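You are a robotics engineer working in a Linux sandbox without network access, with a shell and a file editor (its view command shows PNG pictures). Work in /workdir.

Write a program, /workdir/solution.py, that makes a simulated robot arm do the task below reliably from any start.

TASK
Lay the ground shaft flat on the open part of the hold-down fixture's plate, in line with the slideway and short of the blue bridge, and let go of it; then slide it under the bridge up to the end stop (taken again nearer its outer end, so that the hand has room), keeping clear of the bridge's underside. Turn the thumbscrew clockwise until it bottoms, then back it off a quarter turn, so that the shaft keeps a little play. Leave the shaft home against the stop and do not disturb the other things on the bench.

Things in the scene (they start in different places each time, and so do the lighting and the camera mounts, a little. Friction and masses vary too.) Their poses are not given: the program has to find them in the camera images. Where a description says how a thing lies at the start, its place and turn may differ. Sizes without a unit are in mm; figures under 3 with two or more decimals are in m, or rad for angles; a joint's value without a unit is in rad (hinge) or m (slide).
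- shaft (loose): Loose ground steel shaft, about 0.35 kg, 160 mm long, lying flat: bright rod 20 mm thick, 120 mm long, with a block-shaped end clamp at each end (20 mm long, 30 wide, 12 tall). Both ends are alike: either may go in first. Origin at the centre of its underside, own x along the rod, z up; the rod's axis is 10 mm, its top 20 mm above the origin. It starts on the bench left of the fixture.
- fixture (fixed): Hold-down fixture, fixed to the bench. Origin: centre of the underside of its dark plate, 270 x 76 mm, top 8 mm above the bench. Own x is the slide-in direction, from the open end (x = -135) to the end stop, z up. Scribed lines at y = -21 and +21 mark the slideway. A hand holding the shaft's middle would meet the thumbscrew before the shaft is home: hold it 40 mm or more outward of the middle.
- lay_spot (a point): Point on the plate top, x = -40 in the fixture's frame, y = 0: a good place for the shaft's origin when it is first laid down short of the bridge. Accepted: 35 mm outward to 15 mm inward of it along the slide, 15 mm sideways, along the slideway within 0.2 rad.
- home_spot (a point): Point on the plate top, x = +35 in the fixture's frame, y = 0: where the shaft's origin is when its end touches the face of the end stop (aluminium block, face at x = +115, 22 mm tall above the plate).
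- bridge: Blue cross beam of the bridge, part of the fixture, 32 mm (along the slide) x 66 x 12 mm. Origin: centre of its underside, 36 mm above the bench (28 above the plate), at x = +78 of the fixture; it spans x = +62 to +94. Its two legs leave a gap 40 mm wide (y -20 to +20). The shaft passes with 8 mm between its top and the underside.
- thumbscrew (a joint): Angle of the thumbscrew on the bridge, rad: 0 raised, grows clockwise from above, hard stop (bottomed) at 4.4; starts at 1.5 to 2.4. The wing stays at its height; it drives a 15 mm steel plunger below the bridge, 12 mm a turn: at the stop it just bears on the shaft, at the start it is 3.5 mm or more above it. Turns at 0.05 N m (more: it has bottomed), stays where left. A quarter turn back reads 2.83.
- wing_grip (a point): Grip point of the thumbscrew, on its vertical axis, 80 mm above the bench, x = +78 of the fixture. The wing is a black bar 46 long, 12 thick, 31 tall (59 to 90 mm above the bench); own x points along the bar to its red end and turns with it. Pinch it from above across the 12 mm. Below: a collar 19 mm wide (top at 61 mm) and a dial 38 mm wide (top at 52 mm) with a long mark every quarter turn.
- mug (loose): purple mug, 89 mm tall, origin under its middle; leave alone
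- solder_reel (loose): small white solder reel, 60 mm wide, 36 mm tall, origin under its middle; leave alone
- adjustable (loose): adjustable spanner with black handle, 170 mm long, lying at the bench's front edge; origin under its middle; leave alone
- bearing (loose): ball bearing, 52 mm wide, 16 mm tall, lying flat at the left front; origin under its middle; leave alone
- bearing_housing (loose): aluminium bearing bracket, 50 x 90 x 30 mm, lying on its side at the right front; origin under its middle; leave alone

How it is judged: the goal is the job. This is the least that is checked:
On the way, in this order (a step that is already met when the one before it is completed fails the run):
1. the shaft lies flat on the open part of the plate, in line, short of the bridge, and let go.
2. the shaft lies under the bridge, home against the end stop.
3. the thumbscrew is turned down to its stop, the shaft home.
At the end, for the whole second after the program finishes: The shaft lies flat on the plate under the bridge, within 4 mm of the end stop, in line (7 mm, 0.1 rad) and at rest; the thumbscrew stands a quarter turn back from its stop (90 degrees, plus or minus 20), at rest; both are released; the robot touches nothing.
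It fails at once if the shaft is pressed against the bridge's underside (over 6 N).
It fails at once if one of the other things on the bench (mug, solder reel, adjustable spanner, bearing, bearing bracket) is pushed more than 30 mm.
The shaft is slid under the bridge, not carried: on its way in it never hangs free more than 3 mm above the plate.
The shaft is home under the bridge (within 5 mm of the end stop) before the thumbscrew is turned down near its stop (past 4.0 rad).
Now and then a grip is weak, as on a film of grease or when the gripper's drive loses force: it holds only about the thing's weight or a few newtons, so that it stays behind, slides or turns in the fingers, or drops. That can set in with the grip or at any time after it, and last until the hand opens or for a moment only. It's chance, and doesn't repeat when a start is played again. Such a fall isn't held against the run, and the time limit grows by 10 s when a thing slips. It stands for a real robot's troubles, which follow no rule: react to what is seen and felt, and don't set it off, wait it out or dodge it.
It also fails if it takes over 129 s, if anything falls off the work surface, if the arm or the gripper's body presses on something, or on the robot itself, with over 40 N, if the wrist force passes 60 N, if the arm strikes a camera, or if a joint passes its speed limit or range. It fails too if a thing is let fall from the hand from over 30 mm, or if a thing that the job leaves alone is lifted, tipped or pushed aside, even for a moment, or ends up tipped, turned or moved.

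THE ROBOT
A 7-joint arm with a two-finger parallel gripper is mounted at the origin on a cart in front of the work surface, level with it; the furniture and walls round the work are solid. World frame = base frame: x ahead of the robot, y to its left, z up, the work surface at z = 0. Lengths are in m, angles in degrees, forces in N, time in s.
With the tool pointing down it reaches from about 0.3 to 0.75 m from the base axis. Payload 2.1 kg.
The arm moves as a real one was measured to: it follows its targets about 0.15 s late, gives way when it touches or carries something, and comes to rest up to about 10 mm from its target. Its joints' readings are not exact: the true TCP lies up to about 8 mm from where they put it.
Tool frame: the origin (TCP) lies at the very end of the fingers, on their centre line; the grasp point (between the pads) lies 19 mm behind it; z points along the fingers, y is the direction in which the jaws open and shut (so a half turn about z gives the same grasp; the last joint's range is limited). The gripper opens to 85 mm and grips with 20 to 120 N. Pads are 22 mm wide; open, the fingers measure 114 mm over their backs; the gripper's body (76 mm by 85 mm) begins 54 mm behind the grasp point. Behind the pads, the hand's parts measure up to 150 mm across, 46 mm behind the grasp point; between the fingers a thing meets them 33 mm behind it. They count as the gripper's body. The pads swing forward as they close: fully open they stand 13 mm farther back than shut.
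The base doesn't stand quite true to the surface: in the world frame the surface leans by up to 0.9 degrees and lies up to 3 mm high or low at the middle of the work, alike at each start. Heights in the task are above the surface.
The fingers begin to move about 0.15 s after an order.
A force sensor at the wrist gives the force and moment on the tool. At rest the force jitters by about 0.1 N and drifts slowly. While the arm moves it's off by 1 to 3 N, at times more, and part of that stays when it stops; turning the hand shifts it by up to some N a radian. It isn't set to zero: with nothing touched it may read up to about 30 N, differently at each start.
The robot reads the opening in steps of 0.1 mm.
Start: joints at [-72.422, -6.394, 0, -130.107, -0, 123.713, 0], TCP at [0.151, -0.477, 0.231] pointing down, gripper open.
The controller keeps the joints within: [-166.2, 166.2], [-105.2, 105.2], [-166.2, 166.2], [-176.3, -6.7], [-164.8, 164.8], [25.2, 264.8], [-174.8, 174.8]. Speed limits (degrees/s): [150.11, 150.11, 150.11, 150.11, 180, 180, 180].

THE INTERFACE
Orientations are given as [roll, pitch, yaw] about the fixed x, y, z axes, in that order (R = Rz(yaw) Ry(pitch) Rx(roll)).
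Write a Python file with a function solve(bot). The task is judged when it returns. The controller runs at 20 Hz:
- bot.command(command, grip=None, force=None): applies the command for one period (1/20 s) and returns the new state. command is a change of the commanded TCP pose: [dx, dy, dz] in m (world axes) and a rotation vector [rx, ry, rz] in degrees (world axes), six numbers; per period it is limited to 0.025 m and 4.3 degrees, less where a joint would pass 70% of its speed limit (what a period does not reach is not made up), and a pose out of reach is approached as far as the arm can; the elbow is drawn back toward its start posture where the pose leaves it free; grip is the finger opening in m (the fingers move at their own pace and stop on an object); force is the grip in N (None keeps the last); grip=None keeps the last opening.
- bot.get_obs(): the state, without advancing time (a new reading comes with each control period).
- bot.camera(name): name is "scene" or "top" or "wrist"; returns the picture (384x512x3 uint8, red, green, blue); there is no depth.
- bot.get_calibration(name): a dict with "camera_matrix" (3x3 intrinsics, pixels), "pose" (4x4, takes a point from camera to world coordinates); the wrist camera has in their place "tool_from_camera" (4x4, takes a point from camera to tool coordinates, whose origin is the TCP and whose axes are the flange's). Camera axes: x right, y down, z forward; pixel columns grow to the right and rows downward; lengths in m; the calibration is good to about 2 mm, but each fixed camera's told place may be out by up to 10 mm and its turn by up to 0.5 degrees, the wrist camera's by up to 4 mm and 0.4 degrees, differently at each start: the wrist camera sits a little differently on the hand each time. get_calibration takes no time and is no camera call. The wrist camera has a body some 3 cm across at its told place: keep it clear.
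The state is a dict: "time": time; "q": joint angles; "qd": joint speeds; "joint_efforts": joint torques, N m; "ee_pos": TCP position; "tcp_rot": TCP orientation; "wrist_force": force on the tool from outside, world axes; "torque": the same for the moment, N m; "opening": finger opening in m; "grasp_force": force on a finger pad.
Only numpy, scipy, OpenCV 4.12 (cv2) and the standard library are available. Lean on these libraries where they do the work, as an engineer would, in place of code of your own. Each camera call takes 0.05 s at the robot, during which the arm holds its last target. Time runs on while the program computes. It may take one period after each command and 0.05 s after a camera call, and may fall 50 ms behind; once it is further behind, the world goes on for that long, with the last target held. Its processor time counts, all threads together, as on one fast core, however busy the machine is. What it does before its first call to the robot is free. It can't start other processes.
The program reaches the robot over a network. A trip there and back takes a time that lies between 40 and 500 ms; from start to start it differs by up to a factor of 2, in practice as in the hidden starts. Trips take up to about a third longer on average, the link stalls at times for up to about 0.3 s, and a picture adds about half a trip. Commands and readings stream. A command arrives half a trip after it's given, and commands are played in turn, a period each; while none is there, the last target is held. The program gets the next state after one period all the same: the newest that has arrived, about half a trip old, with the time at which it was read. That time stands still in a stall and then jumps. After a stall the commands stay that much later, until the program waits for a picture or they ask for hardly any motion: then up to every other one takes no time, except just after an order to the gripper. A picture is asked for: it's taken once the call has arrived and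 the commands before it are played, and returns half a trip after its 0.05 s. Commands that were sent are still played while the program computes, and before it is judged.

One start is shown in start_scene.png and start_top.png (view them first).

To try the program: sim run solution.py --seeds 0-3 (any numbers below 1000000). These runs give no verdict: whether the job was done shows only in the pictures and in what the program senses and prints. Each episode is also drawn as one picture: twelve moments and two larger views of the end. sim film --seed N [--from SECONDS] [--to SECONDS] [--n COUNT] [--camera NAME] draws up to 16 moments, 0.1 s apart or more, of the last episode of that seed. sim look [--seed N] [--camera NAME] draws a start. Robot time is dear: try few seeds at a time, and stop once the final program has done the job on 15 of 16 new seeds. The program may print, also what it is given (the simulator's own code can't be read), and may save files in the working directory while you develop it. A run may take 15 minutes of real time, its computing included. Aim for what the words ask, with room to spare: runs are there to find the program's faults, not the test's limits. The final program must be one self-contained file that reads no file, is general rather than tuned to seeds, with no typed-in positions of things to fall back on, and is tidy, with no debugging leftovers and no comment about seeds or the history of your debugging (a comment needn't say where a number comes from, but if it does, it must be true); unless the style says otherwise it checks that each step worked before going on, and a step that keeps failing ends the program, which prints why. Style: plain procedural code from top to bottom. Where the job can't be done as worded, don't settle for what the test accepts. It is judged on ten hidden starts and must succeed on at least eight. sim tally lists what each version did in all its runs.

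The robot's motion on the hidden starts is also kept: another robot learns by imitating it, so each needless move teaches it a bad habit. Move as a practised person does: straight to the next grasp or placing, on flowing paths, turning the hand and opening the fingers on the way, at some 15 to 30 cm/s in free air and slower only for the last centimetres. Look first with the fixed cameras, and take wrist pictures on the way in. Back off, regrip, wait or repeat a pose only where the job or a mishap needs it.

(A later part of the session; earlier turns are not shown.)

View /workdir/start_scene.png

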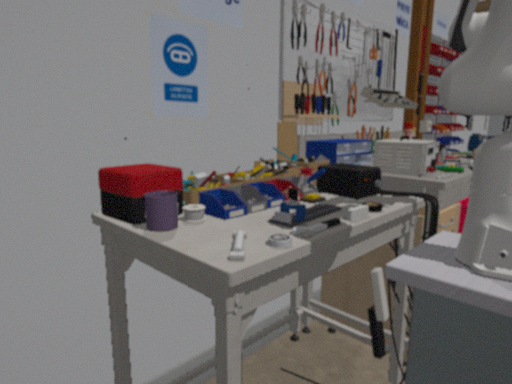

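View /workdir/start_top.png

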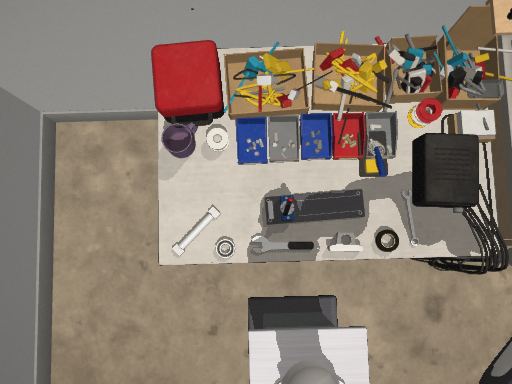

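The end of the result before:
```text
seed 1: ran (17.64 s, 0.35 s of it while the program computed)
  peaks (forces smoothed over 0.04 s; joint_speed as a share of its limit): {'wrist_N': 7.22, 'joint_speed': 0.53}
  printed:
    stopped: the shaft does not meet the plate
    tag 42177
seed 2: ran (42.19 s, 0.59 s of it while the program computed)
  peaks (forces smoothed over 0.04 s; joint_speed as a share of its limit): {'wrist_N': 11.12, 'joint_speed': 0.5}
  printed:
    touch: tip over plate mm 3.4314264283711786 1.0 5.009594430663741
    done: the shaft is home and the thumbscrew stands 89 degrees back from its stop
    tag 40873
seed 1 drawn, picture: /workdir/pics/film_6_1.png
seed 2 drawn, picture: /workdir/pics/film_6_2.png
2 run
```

```bash
cd /workdir; python3 rep.py 42177 4 90; python3 rep.py 40873 4 90 560
```

View /workdir/m.png

```text
0 0 fixture q=0.94 [484.7  37.3  -0. ] [  0.   -0.  101.3] moved [-6.2 -3.2 -0. ]
0 0 fixture q=0.71 [484.4  37.6   0.1] [ -0.   -0.  -78.6] moved [5.8 3.  0.1]
1 76 finger_ q=1.00 [ 2.1  1.8 -3.1] [-0.   0.  -0.1] moved [ 2.1  1.8 -3.1]
2 76 shaft_o q=1.00 [458.5 277.    8.4] [  0.   1. 158.] moved [1.6 0.1 8.4]
2 76 shaft_o q=0.66 [459.1 277.4   7.2] [  0.    1.  157.9] moved [ 1.3 -0.5  7.2]
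3 189 fixture q=0.79 [498.7  24.   18.4] [ -0.    0.1 100.9] moved [-1.7  0.4 10. ]
3 189 shaft_o q=1.00 [508.9 -21.8  98.3] [  0.2  -1.  101. ] moved [-4.1  0.  -0.4]
grip 123 7.8 err(tool) [ 0.3 -0.9  2.1  0.1 -0.3 -0. ] dF [-0.9 -0.3  1.3] op 18.2
92 6.23 [458.5 277.   45.  -22. ] err [-5.6  3.1 70.2 -0.1 -0.2  0.4] F [0.2 1.7 1. ] -0.06 op 46.3 0 q7 58
96 6.44 [458.5 277.   22.1 -22. ] err [-1.1 -2.7 72.   0.   0.2 -0.1] F [1.2 0.9 0.2] -0.06 op 46.0 0 q7 58
100 6.59 [458.5 277.   12.3 -22. ] err [-1.3 -2.1 60.1  0.   0.4  0. ] F [ 0.5  1.1 -0.1] -0.06 op 46.0 0 q7 59
104 6.83 [458.5 277.   11.4 -22. ] err [-2.5 -1.1 32.9  0.1  0.4  0. ] F [ 0.4  1.4 -0.9] -0.06 op 46.0 0 q7 60
108 7.04 [458.5 277.   11.4 -22. ] err [-2.4 -1.9 13.4  0.   0.3  0. ] F [ 0.8  1.2 -0.1] -0.06 op 46.0 0 q7 61
112 7.24 [458.5 277.   11.4 -22. ] err [-1.5 -0.5 -1.1  0.1  0.4 -0. ] F [ 0.5  0.8 -0.8] -0.06 op 46.0 0 q7 61
116 7.44 [458.5 277.   11.4 -22. ] err [ 0.3  0.8 -2.1  0.2  0.2  0. ] F [0.6 1.2 0.4] -0.06 op 46.0 0 q7 61
120 7.62 [458.5 277.   11.4 -22. ] err [ 0.6  0.6 -2.2  0.1  0.2  0. ] F [ 0.3  1.1 -0.2] -0.06 op 40.2 0 q7 61
124 7.81 [458.5 277.   11.4 -22. ] err [ 1.1  0.5 -1.4  0.1  0.1  0. ] F [ 0.8  1.3 -3.6] -0.06 op 18.2 41 q7 60
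128 8.03 [458.5 277.   23.3 -22. ] err [  0.8   0.3 -13.5   0.1   0.2   0. ] F [ 1.2  1.3 -1.5] -0.06 op 18.2 41 q7 60
132 8.24 [458.5 277.   68.9 -22. ] err [  0.8   0.4 -59.1   0.    0.2   0. ] F [ 1.1  1.3 -1.4] -0.05 op 18.2 41 q7 59
136 8.43 [458.6 276.6 114.5 -21.8] err [   0.7    0.8 -104.8    0.     0.2   -0.1] F [ 1.   1.3 -1.9] -0.07 op 18.2 41 q7 59
140 8.63 [460.  267.8 126.4 -18.1] err [  -0.6   10.  -113.1    0.2    0.1   -3.9] F [ 0.1  1.3 -6.8] -0.06 op 18.2 41 q7 58
144 8.81 [464.5 240.8 126.4  -6.9] err [ -1.5  37.1 -82.    0.4   0.  -15.2] F [ 1.4  0.4 -6.8] -0.05 op 18.2 41 q7 57
148 9.02 [470.4 205.4 126.4   7.9] err [ -5.9  72.9 -17.8   0.4  -0.5 -29.9] F [ 0.6  0.8 -3.5] -0.06 op 18.2 41 q7 55
152 9.22 [476.3 169.6 126.4  22.8] err [-16.1 103.    8.9   0.   -0.4 -42.7] F [ 0.5  2.6 -1.9] -0.07 op 18.2 41 q7 52
156 9.44 [482.3 133.8 126.4  37.8] err [-20.  107.9  -2.1  -0.9   0.5 -48.3] F [-0.3  2.3 -4.6] -0.07 op 18.2 41 q7 39
160 9.62 [488.2  98.  126.4  52.7] err [-16.1 110.   -4.3  -0.5   0.3 -51.2] F [ 0.5  0.9 -4.3] -0.07 op 18.2 41 q7 23
164 9.83 [494.2  62.2 126.4  67.7] err [-16.4 108.5  -1.7  -0.3   0.2 -50.9] F [ 0.8  1.8 -4. ] -0.07 op 18.2 41 q7 3
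168 10.01 [500.1  26.5 126.4  82.6] err [-18.3 113.1  -1.3  -0.3   0.2 -52.8] F [ 0.3  2.6 -4.5] -0.08 op 18.2 41 q7 -13
172 10.22 [505.1  -4.  125.5  95.3] err [-17.3 104.6  -0.5  -0.2   0.1 -49.3] F [ 0.3  2.3 -3.8] -0.07 op 18.2 41 q7 -34
176 10.43 [507.3 -17.2 114.7 100.8] err [-14.1  82.1  10.2  -0.1   0.1 -39.9] F [-0.7  2.3 -4.2] -0.05 op 18.2 41 q7 -53
180 10.62 [507.5 -18.4 106.6 101.3] err [-10.1  49.2  19.   -0.1   0.1 -26.1] F [-0.4  2.3 -5.4] -0.03 op 18.2 41 q7 -72
184 10.82 [507.5 -18.4 106.4 101.3] err [ -3.7  16.4  19.2  -0.   -0.1 -12.3] F [-2.2  2.7 -4.3] -0.02 op 18.2 41 q7 -89
188 11.03 [507.5 -18.4 106.4 101.3] err [-3.1 -1.1 10.4  0.1  0.5 -3.2] F [-2.3  1.2 -3.7] -0.00 op 18.2 41 q7 -101
--- picture
192 11.93 [507.5 -16.6  98.  101. ] err [ 0.6 -1.2  3.7  0.   0.1  0.1] F [-1.6  2.3 -4.6] -0.00 op 18.2 41 q7 -104
196 12.12 [506.1 -13.8  78.6 100.9] err [ 2.  -4.  23.1  0.   0.2  0.2] F [-1.6  2.3 -4.6] 0.00 op 18.2 41 q7 -104
200 12.37 [505.8 -13.2  52.5 100.9] err [ 2.3 -4.5 49.2  0.   0.2  0.2] F [-1.6  2.2 -4.6] -0.01 op 18.2 41 q7 -104
204 12.57 [505.8 -13.2  33.2 100.9] err [ 1.  -2.8 62.  -0.   0.2  0.3] F [-1.2  2.3 -3. ] 0.01 op 18.2 41 q7 -104
208 12.74 [505.8 -13.2  29.4 100.9] err [-2.7  0.6 45.1  0.   0.2  0.2] F [-2.4  2.  -3.5] 0.01 op 18.2 41 q7 -103
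212 12.85 [505.8 -13.2  29.4 100.9] err [-3.8  1.4 29.6  0.   0.3  0.1] F [-1.7  2.7 -4.7] 0.01 op 18.2 41 q7 -103
216 13.12 [505.8 -13.2  29.4 100.9] err [-3.4  0.4 -1.2 -0.   0.2 -0. ] F [-1.8  2.9 -5.2] -0.01 op 18.2 41 q7 -103
220 13.33 [505.8 -13.2  29.4 100.9] err [ 0.2  0.2 -4.3 -0.  -0.  -0. ] F [-1.3  2.6 -4.4] -0.00 op 18.2 41 q7 -103
224 13.53 [505.8 -13.2  29.4 100.9] err [ 1.1  0.2 -3.7 -0.  -0.1 -0. ] F [-1.6  2.5 -4.5] 0.01 op 18.2 41 q7 -103
228 13.77 [505.8 -13.2  29.4 100.9] err [ 0.6  0.2 -4.6 -0.  -0.  -0. ] F [-1.5  2.5 -4.6] 0.00 op 18.2 41 q7 -103
232 13.91 [505.8 -13.2  29.4 100.9] err [ 0.   0.2 -5.4 -0.   0.1 -0. ] F [-1.6  2.4 -4.8] 0.00 op 18.2 41 q7 -103
236 14.12 [505.8 -13.2  29.4 100.9] err [ 0.   0.1 -5.5 -0.   0.1 -0. ] F [-1.6  2.5 -4.7] -0.01 op 18.2 41 q7 -103
240 14.32 [505.8 -13.2  29.1 100.9] err [ 0.   0.2 -5.1 -0.   0.1 -0. ] F [-1.6  2.5 -4.6] 0.00 op 18.2 41 q7 -103
244 14.55 [505.8 -13.2  27.9 100.9] err [ 0.   0.1 -3.9 -0.   0.1 -0. ] F [-1.7  2.5 -4.7] 0.02 op 18.2 41 q7 -103
248 14.76 [505.8 -13.2  26.4 100.9] err [ 0.   0.1 -2.4 -0.   0.1 -0. ] F [-1.6  2.6 -4.7] 0.00 op 18.2 41 q7 -103
252 14.94 [505.8 -13.2  24.8 100.9] err [-0.   0.2 -0.9 -0.   0.1 -0. ] F [-1.7  2.5 -4.7] 0.00 op 18.2 41 q7 -103
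256 15.15 [505.8 -13.2  23.3 100.9] err [-0.6  0.2 -0.3 -0.   0.2 -0. ] F [-1.7  2.2 -4.6] 0.01 op 18.2 41 q7 -103
260 15.36 [505.8 -13.2  21.8 100.9] err [-1.2  0.3 -0.3 -0.   0.3 -0. ] F [-1.5  2.3 -4.7] -0.00 op 18.2 41 q7 -103
264 15.51 [505.8 -13.2  20.3 100.9] err [-1.2  0.3 -0.1 -0.   0.3 -0. ] F [-1.5  2.5 -4.5] 0.00 op 18.2 41 q7 -103
268 15.76 [505.8 -13.2  19.6 100.9] err [-1.2  0.3 -1.2  0.   0.3 -0. ] F [-1.7  2.6 -4.8] 0.00 op 18.2 41 q7 -103
272 15.96 [505.8 -13.2  19.4 100.9] err [-1.   0.4 -2.4  0.   0.3 -0. ] F [-2.   2.4 -3.6] 0.00 op 18.2 41 q7 -103
0 0 fixture q=0.93 [531.6  55.    0.1] [ 0.  -0.  79.5] moved [11.2  0.1  0.1]
0 0 fixture q=0.76 [531.1  53.1   0.1] [  -0.    -0.  -100.3] moved [-9.3 -0.2  0.1]
1 79 finger_ q=1.00 [ 3.5 -1.4 -2. ] [0.  0.  0.2] moved [ 3.5 -1.4 -2. ]
2 79 shaft_o q=1.00 [485.7 317.9   8.6] [ 0.  -0.6 11.7] moved [-3.6  0.2  8.5]
2 79 shaft_o q=0.69 [486.2 318.5   6.2] [ 0.  -1.  11.6] moved [-3.   0.8  6.1]
3 182 fixture q=0.95 [528.2  49.9   3. ] [-0.   0.  79.3] moved [-3.   0.7 -5.6]
3 182 shaft_o q=0.79 [521.4   4.5  98. ] [-0.1  0.1 79.3] moved [-2.7 -0.  -3. ]
4 253 fixture q=1.00 [528.5  51.    3.3] [-0.  -0.1 79.3] moved [ 1.1 -0.1  0.2]
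4 253 shaft_o q=1.00 [522.4   8.7  11. ] [-0.  -0.1 79.3] moved [-0.7 -1.8 -0.1]
5 389 fixture q=0.79 [528.2  50.1   3.1] [-0.5 -0.  79.1] moved [-1.   0.2 -0.1]
5 389 shaft_o q=1.00 [535.1  83.6  11.4] [-0.5  0.  79.5] moved [ 9.2 -0.5  0.3]
5 389 shaft_o q=1.00 [535.1  83.6  11.4] [-0.5  0.  79.5] moved [-10.8  -0.6   0.3]
5 389 wing_ou q=1.00 [543.  126.8   3.1] [  0.1  -0.5 -21.2] moved [ 0.   0.1 -0. ]
6 566 fixture q=0.83 [527.5  51.2   3.5] [-0.4 -0.2 79. ] moved [1.  0.9 0.4]
6 566 wing_ou q=1.00 [542.1 127.7   3.8] [  0.5   0.1 -83.9] moved [-0.  -0.3 -0. ]
7 627 fixture q=1.00 [528.8  51.    1.9] [-0.5 -0.1 79.1] moved [ 1.1 -0.5 -1.3]
grip 125 7.9 err(tool) [ 0.7 -0.1  1.7  0.1 -0.1 -0. ] dF [-0.4 -0.3  0.9] op 18.4
free 231 13.9 err(tool) [ 0.7  1.7 -1.9 -0.2  0.1 -0. ] dF [-0.  -0.2 -0.4] op 19.7
grip 281 17.1 err(tool) [ 1.7  0.2  2.1  0.1  0.2 -0.1] dF [ 0.1 -0.2 -2.1] op 18.4
free 340 20.1 err(tool) [-8.   0.1 -1.   0.2 -0.2 -0.1] dF [-1.3 -5.3 -0.4] op 19.8
grip 419 24.8 err(tool) [ 1.1  0.7  4.4 -0.2  0.3  0.1] dF [ 1.8 -0.1 -2. ] op 11.0
free 543 30.9 err(tool) [ 1.7 -0.4  4.  -0.1  0.4  0.5] dF [ 3.2  0.7 -9.1] op 11.0
92 6.34 [485.6 317.9  64.8  11.7] err [ 3.4  2.  50.3  0.2 -0.1  0.3] F [0.1 1.1 0.1] -0.00 op 58.5 0 q7 28
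96 6.50 [485.6 317.9  38.5  11.7] err [ 0.4 -0.9 69.4 -0.2 -0.   0.3] F [-0.   0.4  0.7] -0.01 op 46.0 0 q7 28
100 6.63 [485.6 317.9  18.4  11.7] err [-1.9 -2.8 76.6 -0.2 -0.   0.3] F [-0.9 -0.   0.5] -0.01 op 46.0 0 q7 28
104 6.92 [485.6 317.9  11.9  11.7] err [-2.7 -2.3 40.4  0.   0.3  0. ] F [0.3 0.5 0.9] -0.01 op 46.0 0 q7 28
108 7.12 [485.6 317.9  11.6  11.7] err [-3.  -2.2 16.9  0.1  0.3  0. ] F [0.6 0.8 0. ] -0.00 op 46.0 0 q7 29
112 7.34 [485.6 317.9  11.6  11.7] err [-1.1 -0.7  0.7  0.1  0.2  0. ] F [-0.6  0.8 -0.4] -0.00 op 46.0 0 q7 29
116 7.54 [485.6 317.9  11.6  11.7] err [ 0.3  0.4 -1.6  0.1  0.1  0.1] F [-0.   0.8 -0.1] -0.01 op 46.0 0 q7 29
120 7.71 [485.6 317.9  11.6  11.7] err [ 0.7  0.3 -1.5  0.1  0.1  0. ] F [-0.3  0.6 -0.1] -0.01 op 46.0 0 q7 29
124 7.88 [485.6 317.9  11.6  11.7] err [ 0.6  0.2 -1.7  0.1  0.1  0. ] F [-0.9  1.8 -0.1] -0.02 op 21.4 1 q7 28
128 8.13 [485.6 317.9  17.1  11.7] err [ 0.7  0.2 -6.9  0.   0.1  0. ] F [ 0.1  0.8 -0.9] -0.00 op 18.4 41 q7 28
132 8.34 [485.6 317.9  56.3  11.7] err [  0.7   0.2 -46.1  -0.    0.1   0. ] F [ 0.1  0.8 -1. ] -0.01 op 18.4 41 q7 27
136 8.53 [485.7 317.8 105.6  11.7] err [  0.6   0.3 -95.4  -0.    0.1   0. ] F [-0.   0.9 -2.1] -0.01 op 18.4 41 q7 27
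140 8.72 [486.6 309.8 126.3  13.4] err [   1.4    9.5 -110.3    0.3   -0.2   -1.7] F [ 0.1  0.6 -5.2] -0.03 op 18.4 41 q7 26
144 8.93 [490.5 275.8 126.6  20.9] err [  1.   44.2 -65.1   0.5  -0.4  -9.3] F [-0.4  1.  -4. ] -0.01 op 18.4 41 q7 25
148 9.07 [496.5 223.7 126.6  32.3] err [ -4.8  96.1 -23.6   0.5  -0.5 -20.7] F [ 0.7  0.1 -1.5] -0.02 op 18.4 41 q7 24
152 9.28 [502.6 169.9 126.6  44.1] err [-14.5 143.1  10.3   0.2  -0.5 -31.2] F [-0.4  1.8 -1. ] -0.02 op 18.4 41 q7 22
156 9.53 [508.8 116.1 126.6  55.9] err [-15.8 150.1  -1.8  -0.9   0.4 -35.3] F [-0.5  0.8 -4.6] -0.02 op 18.4 41 q7 9
160 9.74 [514.9  62.8 126.6  67.6] err [-10.5 142.7  -1.8  -0.5   0.2 -35.7] F [ 0.9  0.1 -3.4] -0.03 op 18.4 41 q7 -9
164 9.92 [519.6  22.3 126.4  76.4] err [-12.4 139.3   1.1  -0.3   0.1 -35.4] F [-0.9 -0.4 -2.2] -0.03 op 18.4 41 q7 -23
168 10.12 [521.1   9.  118.3  79.4] err [-10.6 104.8   9.2  -0.2   0.  -26.8] F [-0.3  0.9 -2.8] -0.02 op 18.4 41 q7 -40
172 10.32 [521.2   8.5 107.6  79.5] err [ -4.9  50.7  19.8  -0.1  -0.1 -16.1] F [-0.2 -0.5 -3.4] -0.03 op 18.4 41 q7 -57
176 10.53 [521.2   8.5 106.6  79.5] err [-1.8  6.8 20.8 -0.  -0.  -5.8] F [-0.6 -0.1 -3.3] -0.04 op 18.4 41 q7 -72
180 10.74 [521.2   8.5 106.6  79.5] err [-0.2 -2.5 14.1  0.1 -0.1 -1.3] F [-0.2  1.  -2. ] -0.03 op 18.4 41 q7 -78
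--- picture
184 11.62 [521.8   7.7 102.9  79.4] err [ 0.1 -0.5  1.1  0.  -0.   0. ] F [-0.6  0.6 -2.5] -0.04 op 18.4 41 q7 -79
188 11.81 [521.2  10.3  91.   79.3] err [ 0.7 -3.1 12.9  0.  -0.1  0.1] F [-0.7  0.5 -2.6] -0.03 op 18.4 41 q7 -79
192 12.03 [520.9  11.3  65.9  79.3] err [ 1.3 -4.2 38.1  0.  -0.2  0.1] F [-0.6  0.5 -2.5] -0.03 op 18.4 41 q7 -79
196 12.23 [520.9  11.3  38.6  79.3] err [ 0.8 -3.2 62.7  0.  -0.2  0.2] F [ 0.1  0.1 -1.7] -0.03 op 18.4 41 q7 -79
200 12.43 [520.9  11.3  19.   79.3] err [-1.9 -0.1 64.6  0.1 -0.   0.2] F [-0.7  1.  -1.9] -0.02 op 18.4 41 q7 -79
204 12.62 [520.9  11.3  14.1  79.3] err [-3.2  1.  41.6  0.1  0.1  0.1] F [-0.9 -0.2 -2.2] -0.03 op 18.4 41 q7 -79
208 12.82 [520.9  11.3  14.   79.3] err [-3.5  0.5 14.3  0.1  0.1  0. ] F [-0.7  1.3 -2.7] -0.03 op 18.4 41 q7 -79
212 12.97 [520.9  11.3  14.   79.3] err [-1.9  0.4  2.3  0.1  0.1  0. ] F [-1.   0.5 -2.1] -0.04 op 18.4 41 q7 -79
216 13.18 [520.9  11.3  14.   79.3] err [ 1.8  0.4  2.4  0.1 -0.2  0. ] F [-0.6  0.5 -1.7] -0.02 op 18.4 41 q7 -79
220 13.43 [520.9  11.3  14.   79.3] err [ 1.8  0.4  1.9  0.1 -0.2  0. ] F [-1.3  0.5  0.9] -0.02 op 18.4 41 q7 -79
224 13.63 [520.9  11.3  14.   79.3] err [ 1.8  0.4  1.9  0.1 -0.2  0. ] F [-1.5  0.5  2.5] -0.04 op 18.4 42 q7 -79
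228 13.82 [520.9  11.3  14.   79.3] err [ 1.8  0.4  1.9  0.1 -0.2  0. ] F [-1.6  0.5  2.4] -0.03 op 18.4 42 q7 -79
232 13.96 [520.9  11.3  14.   79.3] err [ 1.2  0.4  1.   0.1 -0.1  0. ] F [-0.7  0.8  0.3] -0.03 op 31.7 0 q7 -79
236 14.20 [519.9   6.2  15.4  79.3] err [ 1.6  5.5 -1.8  0.1  0.   0. ] F [-0.7  0.6  0.1] -0.03 op 46.0 0 q7 -79
240 14.42 [515.3 -18.2  21.8  79.3] err [ 6.4 29.8 -8.1  0.1 -0.   0. ] F [-0.6  0.7  0. ] -0.03 op 46.0 0 q7 -79
244 14.55 [512.3 -34.2  25.9  79.3] err [  9.4  45.9 -12.3   0.1  -0.    0. ] F [-0.7  0.7 -0. ] -0.02 op 46.0 0 q7 -79
248 14.83 [512.2 -34.6  26.   79.3] err [  9.6  40.3 -12.2   0.1  -0.   -0.4] F [-0.8  2.1 -0.2] -0.03 op 46.0 0 q7 -79
252 14.97 [512.2 -34.6  26.   79.3] err [ 8.1 23.2 -9.4  0.1 -0.1 -0.5] F [-1.6  0.5  0.3] -0.03 op 46.0 0 q7 -81
--- picture
256 15.79 [511.3 -34.9  24.   79.2] err [-0.4 -0.3  3.5  0.1  0.  -0. ] F [-0.7  0.6  0.3] -0.04 op 46.0 0 q7 -84
260 16.04 [512.2 -34.3  15.8  79.2] err [-1.3 -0.9 11.7  0.3  0.1 -0.1] F [-0.7  0.6  0.1] -0.03 op 46.0 0 q7 -84
264 16.27 [512.3 -34.2  14.1  79.3] err [-1.4 -1.  13.4  0.3  0.1 -0.1] F [-0.6  0.7  0.1] -0.04 op 46.0 0 q7 -84
268 16.48 [512.3 -34.2  14.1  79.3] err [-2.2 -0.1  9.4  0.3  0.2  0. ] F [-0.7  0.2  0.1] -0.03 op 46.0 0 q7 -84
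272 16.62 [512.3 -34.2  14.1  79.3] err [-1.2  1.6  1.5  0.2  0.1  0.1] F [-0.9  1.1 -0.4] -0.04 op 46.0 0 q7 -84
276 16.79 [512.3 -34.2  14.1  79.3] err [ 0.6  1.7 -2.1  0.2  0.   0.1] F [-0.8  0.5 -0.3] -0.04 op 46.0 0 q7 -84
280 17.05 [512.3 -34.2  14.1  79.3] err [ 3.3  1.5 -0.8  0.2 -0.3  0.1] F [0.8 0.6 1. ] -0.03 op 25.3 0 q7 -84
284 17.27 [512.4 -33.8  14.1  79.3] err [ 4.2  1.1 -0.4  0.2 -0.4  0.1] F [-0.9  0.7  1.7] -0.04 op 18.4 41 q7 -84
288 17.44 [513.2 -29.5  14.   79.3] err [ 3.4 -3.2 -0.4  0.2 -0.4  0.1] F [-0.9  0.7  1.6] -0.04 op 18.4 41 q7 -84
292 17.57 [515.1 -19.6  13.9  79.3] err [  1.5 -13.1  -0.3   0.2  -0.4   0.1] F [-0.9  0.8  1.7] -0.04 op 18.4 41 q7 -84
296 17.86 [517.3  -8.1  13.8  79.3] err [ -0.7 -24.6  -0.1   0.2  -0.4   0.1] F [-1.  -0.1  1.8] -0.01 op 18.4 41 q7 -84
300 18.03 [519.5   3.6  13.6  79.3] err [ -2.7 -33.3   0.    0.2  -0.4   0.1] F [-1.  -1.2  2. ] -0.04 op 18.4 41 q7 -84
304 18.27 [521.7  15.2  13.5  79.3] err [ -4.6 -29.1   0.3   0.2  -0.2   0.2] F [-0.3  0.4 -0.1] -0.03 op 18.4 41 q7 -82
308 18.44 [523.9  26.8  13.4  79.3] err [ -5.7 -30.8   0.6   0.3  -0.1   0.2] F [-0.7  0.4  0.3] -0.04 op 18.4 41 q7 -81
312 18.63 [526.1  38.3  13.3  79.3] err [ -5.8 -31.9   0.7   0.2  -0.1   0.2] F [-0.8 -0.   0.1] -0.04 op 18.4 41 q7 -79
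316 18.88 [527.7  46.5  13.3  79.3] err [ -4.6 -25.5   0.8   0.2  -0.1   0.2] F [-0.6 -0.3 -0.1] -0.05 op 18.4 41 q7 -78
320 18.97 [528.5  51.2  13.3  79.3] err [ -4.6 -25.3   0.8   0.2  -0.1   0.2] F [-0.8  0.1  0.1] -0.03 op 18.4 41 q7 -77
324 19.27 [528.7  52.1  13.3  79.3] err [-1.6 -9.5  0.9  0.2 -0.1  0.2] F [-0.9 -0.6  0.8] -0.04 op 18.4 41 q7 -75
328 19.47 [528.7  52.1  13.3  79.3] err [-1.3 -8.   1.   0.1  0.   0.2] F [-1.5 -3.   1.5] 0.01 op 18.4 41 q7 -75
332 19.68 [528.7  52.1  13.3  79.3] err [-1.3 -7.8  1.  -0.1  0.2  0.1] F [-2.1 -6.3  1.5] 0.03 op 18.4 41 q7 -74
336 19.87 [528.7  52.1  13.3  79.3] err [-1.3 -7.8  1.  -0.1  0.2  0.1] F [-2.2 -6.6  1.7] 0.05 op 18.4 42 q7 -74
340 20.07 [528.7  52.1  13.3  79.3] err [-1.3 -6.9  0.8 -0.1  0.3  0.2] F [-0.8 -0.7  0.3] -0.05 op 25.5 0 q7 -74
344 20.27 [528.7  52.1  15.9  79.3] err [-0.3  1.4 -2.5 -0.1  0.2  0.5] F [-0.6  1.4 -0.2] -0.03 op 46.0 0 q7 -74
348 20.47 [528.7  52.1  53.8  79.3] err [ -0.2   1.6 -40.6  -0.1   0.2   0.5] F [-0.8  0.8 -0. ] -0.02 op 46.0 0 q7 -74
352 20.66 [528.8  52.6 105.2  79.7] err [ -0.2   1.1 -92.   -0.1   0.2   0. ] F [-0.7  0.5 -0. ] -0.03 op 46.0 0 q7 -74
356 20.84 [529.9  58.2 121.4  85.3] err [  -1.2   -4.5 -108.1   -0.1    0.2   -5.5] F [-0.9  0.3 -0.1] -0.04 op 46.0 0 q7 -74
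360 21.08 [532.3  71.  121.4  98. ] err [  1.9 -16.9 -85.6  -0.   -0.3 -18.2] F [-0.2  1.  -1.9] -0.04 op 46.0 0 q7 -74
364 21.27 [535.2  86.1 121.4 113. ] err [  2.3 -32.  -26.6   0.2  -0.7 -33.3] F [-0.9  1.7  0.5] -0.04 op 46.0 0 q7 -74
368 21.48 [538.  101.1 121.4 128. ] err [ -6.6 -43.3  12.    0.2  -0.5 -44.5] F [-1.1  0.2  2.1] -0.05 op 46.0 0 q7 -77
372 21.57 [540.8 115.7 121.4 142.5] err [-11.2 -53.3   9.2   0.1  -0.2 -55.1] F [-1.5 -0.2  0.2] -0.04 op 46.0 0 q7 -80
376 21.88 [542.6 125.2 121.4 152. ] err [-10.1 -40.   -0.5   0.    0.6 -44.3] F [-0.2 -1.1  0.9] -0.03 op 46.0 0 q7 -98
380 22.07 [543.  127.5 121.4 154.2] err [ -6.3 -27.9   0.1   0.3   0.3 -33. ] F [-0.2 -0.4  1.1] -0.02 op 46.0 0 q7 -110
384 22.23 [543.  127.5 121.4 154.3] err [ -4.  -15.    0.2   0.4   0.1 -20.6] F [-1.  -0.7 -0.1] -0.02 op 46.0 0 q7 -121
388 22.47 [543.  127.5 121.4 154.3] err [-1.6 -0.7 -0.1  0.3  0.1 -6.5] F [-1.   0.1 -0.2] -0.01 op 46.0 0 q7 -133
--- picture
392 23.42 [542.8 128.5 110.  155.4] err [ 0.2  0.5 10.8  0.1  0.1 -1.2] F [-1.  -0.   0.1] -0.01 op 46.0 0 q7 -140
396 23.62 [542.4 127.1  82.9 158.2] err [ 0.6  1.9 37.9  0.3  0.2 -4. ] F [-1.  -0.1  0.2] -0.02 op 46.0 0 q7 -140
400 23.71 [542.3 126.8  72.1 158.8] err [ 0.7  2.3 48.7  0.3  0.2 -4.6] F [-0.9 -0.   0.4] -0.01 op 46.0 0 q7 -140
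404 24.01 [542.3 126.8  72.1 158.8] err [-2.   1.6 28.6  0.3  0.7 -2.7] F [-0.8 -0.8  0.1] -0.01 op 46.0 0 q7 -142
408 24.13 [542.3 126.8  72.1 158.8] err [-2.9  0.1 10.3  0.2  0.6 -1.4] F [-0.4 -0.1  0.1] 0.00 op 46.0 0 q7 -143
412 24.41 [542.3 126.8  72.1 158.8] err [-1.2  0.7 -4.6  0.2  0.3 -0.2] F [-1.  -0.2  0.3] 0.01 op 46.0 0 q7 -144
416 24.56 [542.3 126.8  72.1 158.8] err [-0.7  1.2 -4.4  0.3  0.2 -0.1] F [-0.8 -0.1  0.1] -0.00 op 41.2 0 q7 -144
420 24.81 [542.3 126.8  72.1 158.8] err [-0.2  1.5 -4.2  0.3  0.1 -0. ] F [-3.5  3.7  1.7] 0.03 op 11.0 63 q7 -144
424 24.96 [542.3 126.8  72.1 157.6] err [-0.3  1.6 -4.2  0.3  0.1  1.1] F [-2.6 -0.   2.2] -0.05 op 11.0 63 q7 -144
428 25.21 [542.3 126.8  72.1 150.2] err [-0.3  1.6 -4.2  0.2  0.   8.6] F [-2.6  0.1  1.9] -0.02 op 11.0 63 q7 -144
432 25.41 [542.3 126.8  72.1 136.4] err [-0.3  1.6 -4.2  0.2  0.  22.4] F [-2.5  0.2  1.5] 0.00 op 11.0 63 q7 -144
436 25.60 [542.3 126.8  72.1 121.4] err [-0.3  1.7 -4.1  0.3 -0.  36.8] F [-2.3  0.4  1.2] 0.05 op 11.0 63 q7 -144
440 25.81 [542.3 126.8  72.1 106.4] err [-0.3  1.7 -4.1  0.3 -0.  45.1] F [-2.3  0.6 -0.1] 0.06 op 11.0 63 q7 -137
444 25.97 [542.3 126.8  72.1  91.5] err [-0.3  1.7 -4.1  0.3 -0.  50.6] F [-2.8 -0.2 -0.5] 0.06 op 11.0 63 q7 -128
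448 26.21 [542.3 126.8  72.1  76.5] err [-0.4  1.8 -4.1  0.3 -0.  48.2] F [-3.7  0.6  0. ] 0.05 op 11.0 63 q7 -112
452 26.37 [542.3 126.8  72.1  61.6] err [-0.5  1.8 -4.1  0.3 -0.  51.4] F [-2.7  0.7 -1.7] 0.03 op 11.0 63 q7 -101
456 26.58 [542.3 126.8  72.1  46.6] err [-0.6  1.8 -4.   0.3 -0.  50.1] F [-0.2  0.9 -5.5] 0.01 op 11.0 62 q7 -85
460 26.81 [542.3 126.8  72.1  31.7] err [-0.7  1.9 -4.1  0.2 -0.  49.5] F [-2.3  0.3 -3.2] 0.02 op 11.0 62 q7 -70
464 27.01 [542.3 126.8  72.1  18.3] err [-0.7  1.9 -4.1  0.3 -0.1 50. ] F [-2.6  1.9 -4.3] 0.02 op 11.0 62 q7 -58
468 27.19 [542.3 126.8  72.1   9.9] err [-0.7  2.  -4.1  0.2 -0.1 45.1] F [-2.1  0.9 -4.5] 0.02 op 11.0 63 q7 -45
472 27.38 [542.3 126.8  72.1   5.9] err [-0.8  2.  -4.1  0.2 -0.1 34.8] F [-2.6  2.1 -4.3] 0.03 op 11.0 63 q7 -31
476 27.55 [542.3 126.8  72.1   4.1] err [-0.8  2.1 -4.1  0.2 -0.  24.6] F [-2.3  1.3 -4.2] 0.02 op 11.0 63 q7 -19
480 27.77 [542.3 126.8  72.1   4. ] err [-0.8  2.1 -4.1  0.1 -0.  11.6] F [-1.9  1.4 -4.2] 0.04 op 11.0 63 q7 -7
484 27.99 [542.3 126.8  72.1   4. ] err [-0.8  2.1 -4.1  0.  -0.   4.9] F [-1.5  2.1 -4.5] 0.11 op 11.0 62 q7 0
488 28.19 [542.3 126.8  72.1   4. ] err [-0.8  2.1 -4.2  0.  -0.   2.1] F [-1.4  2.1 -4.7] 0.54 op 11.0 63 q7 3
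492 28.36 [542.3 126.8  72.1   6.2] err [-0.8  2.2 -4.1  0.1 -0.  -0.3] F [-1.4  2.2 -4.8] 0.66 op 11.0 63 q7 3
496 28.58 [542.3 126.8  72.1  15.6] err [-0.8  2.2 -4.1  0.  -0.  -9.8] F [-1.1  1.5 -4.6] 0.69 op 11.0 63 q7 3
500 28.78 [542.3 126.8  72.1  30. ] err [ -0.9   2.2  -4.2  -0.   -0.  -24.2] F [-0.3  1.7 -4.6] 0.68 op 11.0 63 q7 4
504 28.91 [542.3 126.8  72.1  44.9] err [ -0.9   2.2  -4.2  -0.   -0.  -39. ] F [ 0.1  1.9 -4.8] 0.52 op 11.0 63 q7 4
508 29.12 [542.3 126.8  72.1  59.8] err [ -0.8   2.1  -4.1  -0.   -0.  -51.3] F [-1.3  1.4 -4.2] -0.04 op 11.0 63 q7 2
512 29.39 [542.3 126.8  72.1  74.7] err [ -0.8   2.1  -4.1   0.2   0.  -52.1] F [-1.   1.1 -3.4] -0.08 op 11.0 63 q7 -12
516 29.62 [542.3 126.8  72.1  88.4] err [ -0.7   2.   -4.1   0.3   0.  -49.8] F [-1.1  1.1 -3.7] -0.09 op 11.0 62 q7 -27
520 29.78 [542.3 126.8  72.1  95.8] err [ -0.6   1.9  -4.1   0.3   0.  -44.9] F [-1.7  1.6 -4.2] -0.09 op 11.0 62 q7 -39
524 29.93 [542.3 126.8  72.1  97. ] err [ -0.6   1.8  -4.1   0.3   0.  -34.9] F [-1.9  0.  -4.4] -0.10 op 11.0 62 q7 -49
528 30.21 [542.3 126.8  72.1  97. ] err [ -0.6   1.8  -4.    0.4  -0.  -15.1] F [ 0.6  2.3 -8.1] -0.10 op 11.0 62 q7 -68
532 30.41 [542.3 126.8  72.1  97. ] err [-0.6  1.7 -4.   0.4 -0.1 -4.9] F [ 2.1  1.9 -9.1] -0.10 op 11.0 62 q7 -78
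536 30.61 [542.3 126.8  72.1  97. ] err [-0.6  1.7 -4.   0.5 -0.1 -1.2] F [ 2.3  1.4 -9.2] -0.10 op 11.0 62 q7 -82
540 30.63 [542.3 126.8  72.1  97. ] err [-0.6  1.7 -3.9  0.5 -0.1 -1. ] F [ 2.1  1.3 -9.1] -0.09 op 11.0 62 q7 -82
544 30.91 [542.3 126.8  72.1  97. ] err [-0.6  1.8 -4.   0.5 -0.1 -0.5] F [-0.5  0.4 -0.1] -0.03 op 17.0 0 q7 -83
548 31.18 [542.3 126.8  72.6  97. ] err [ 0.6  2.  -2.   0.5 -0.3 -0.3] F [-0.9  0.4  0. ] -0.03 op 55.7 0 q7 -83
552 31.39 [542.3 126.8  92.5  97. ] err [  0.5   1.9 -22.    0.5  -0.3  -0.3] F [-0.8  0.5 -0.2] -0.04 op 56.0 0 q7 -83
556 31.61 [542.3 126.8 118.8  97. ] err [  0.6   1.9 -48.2   0.5  -0.3  -0.2] F [-0.9  0.5 -0.2] -0.03 op 56.0 0 q7 -83
```

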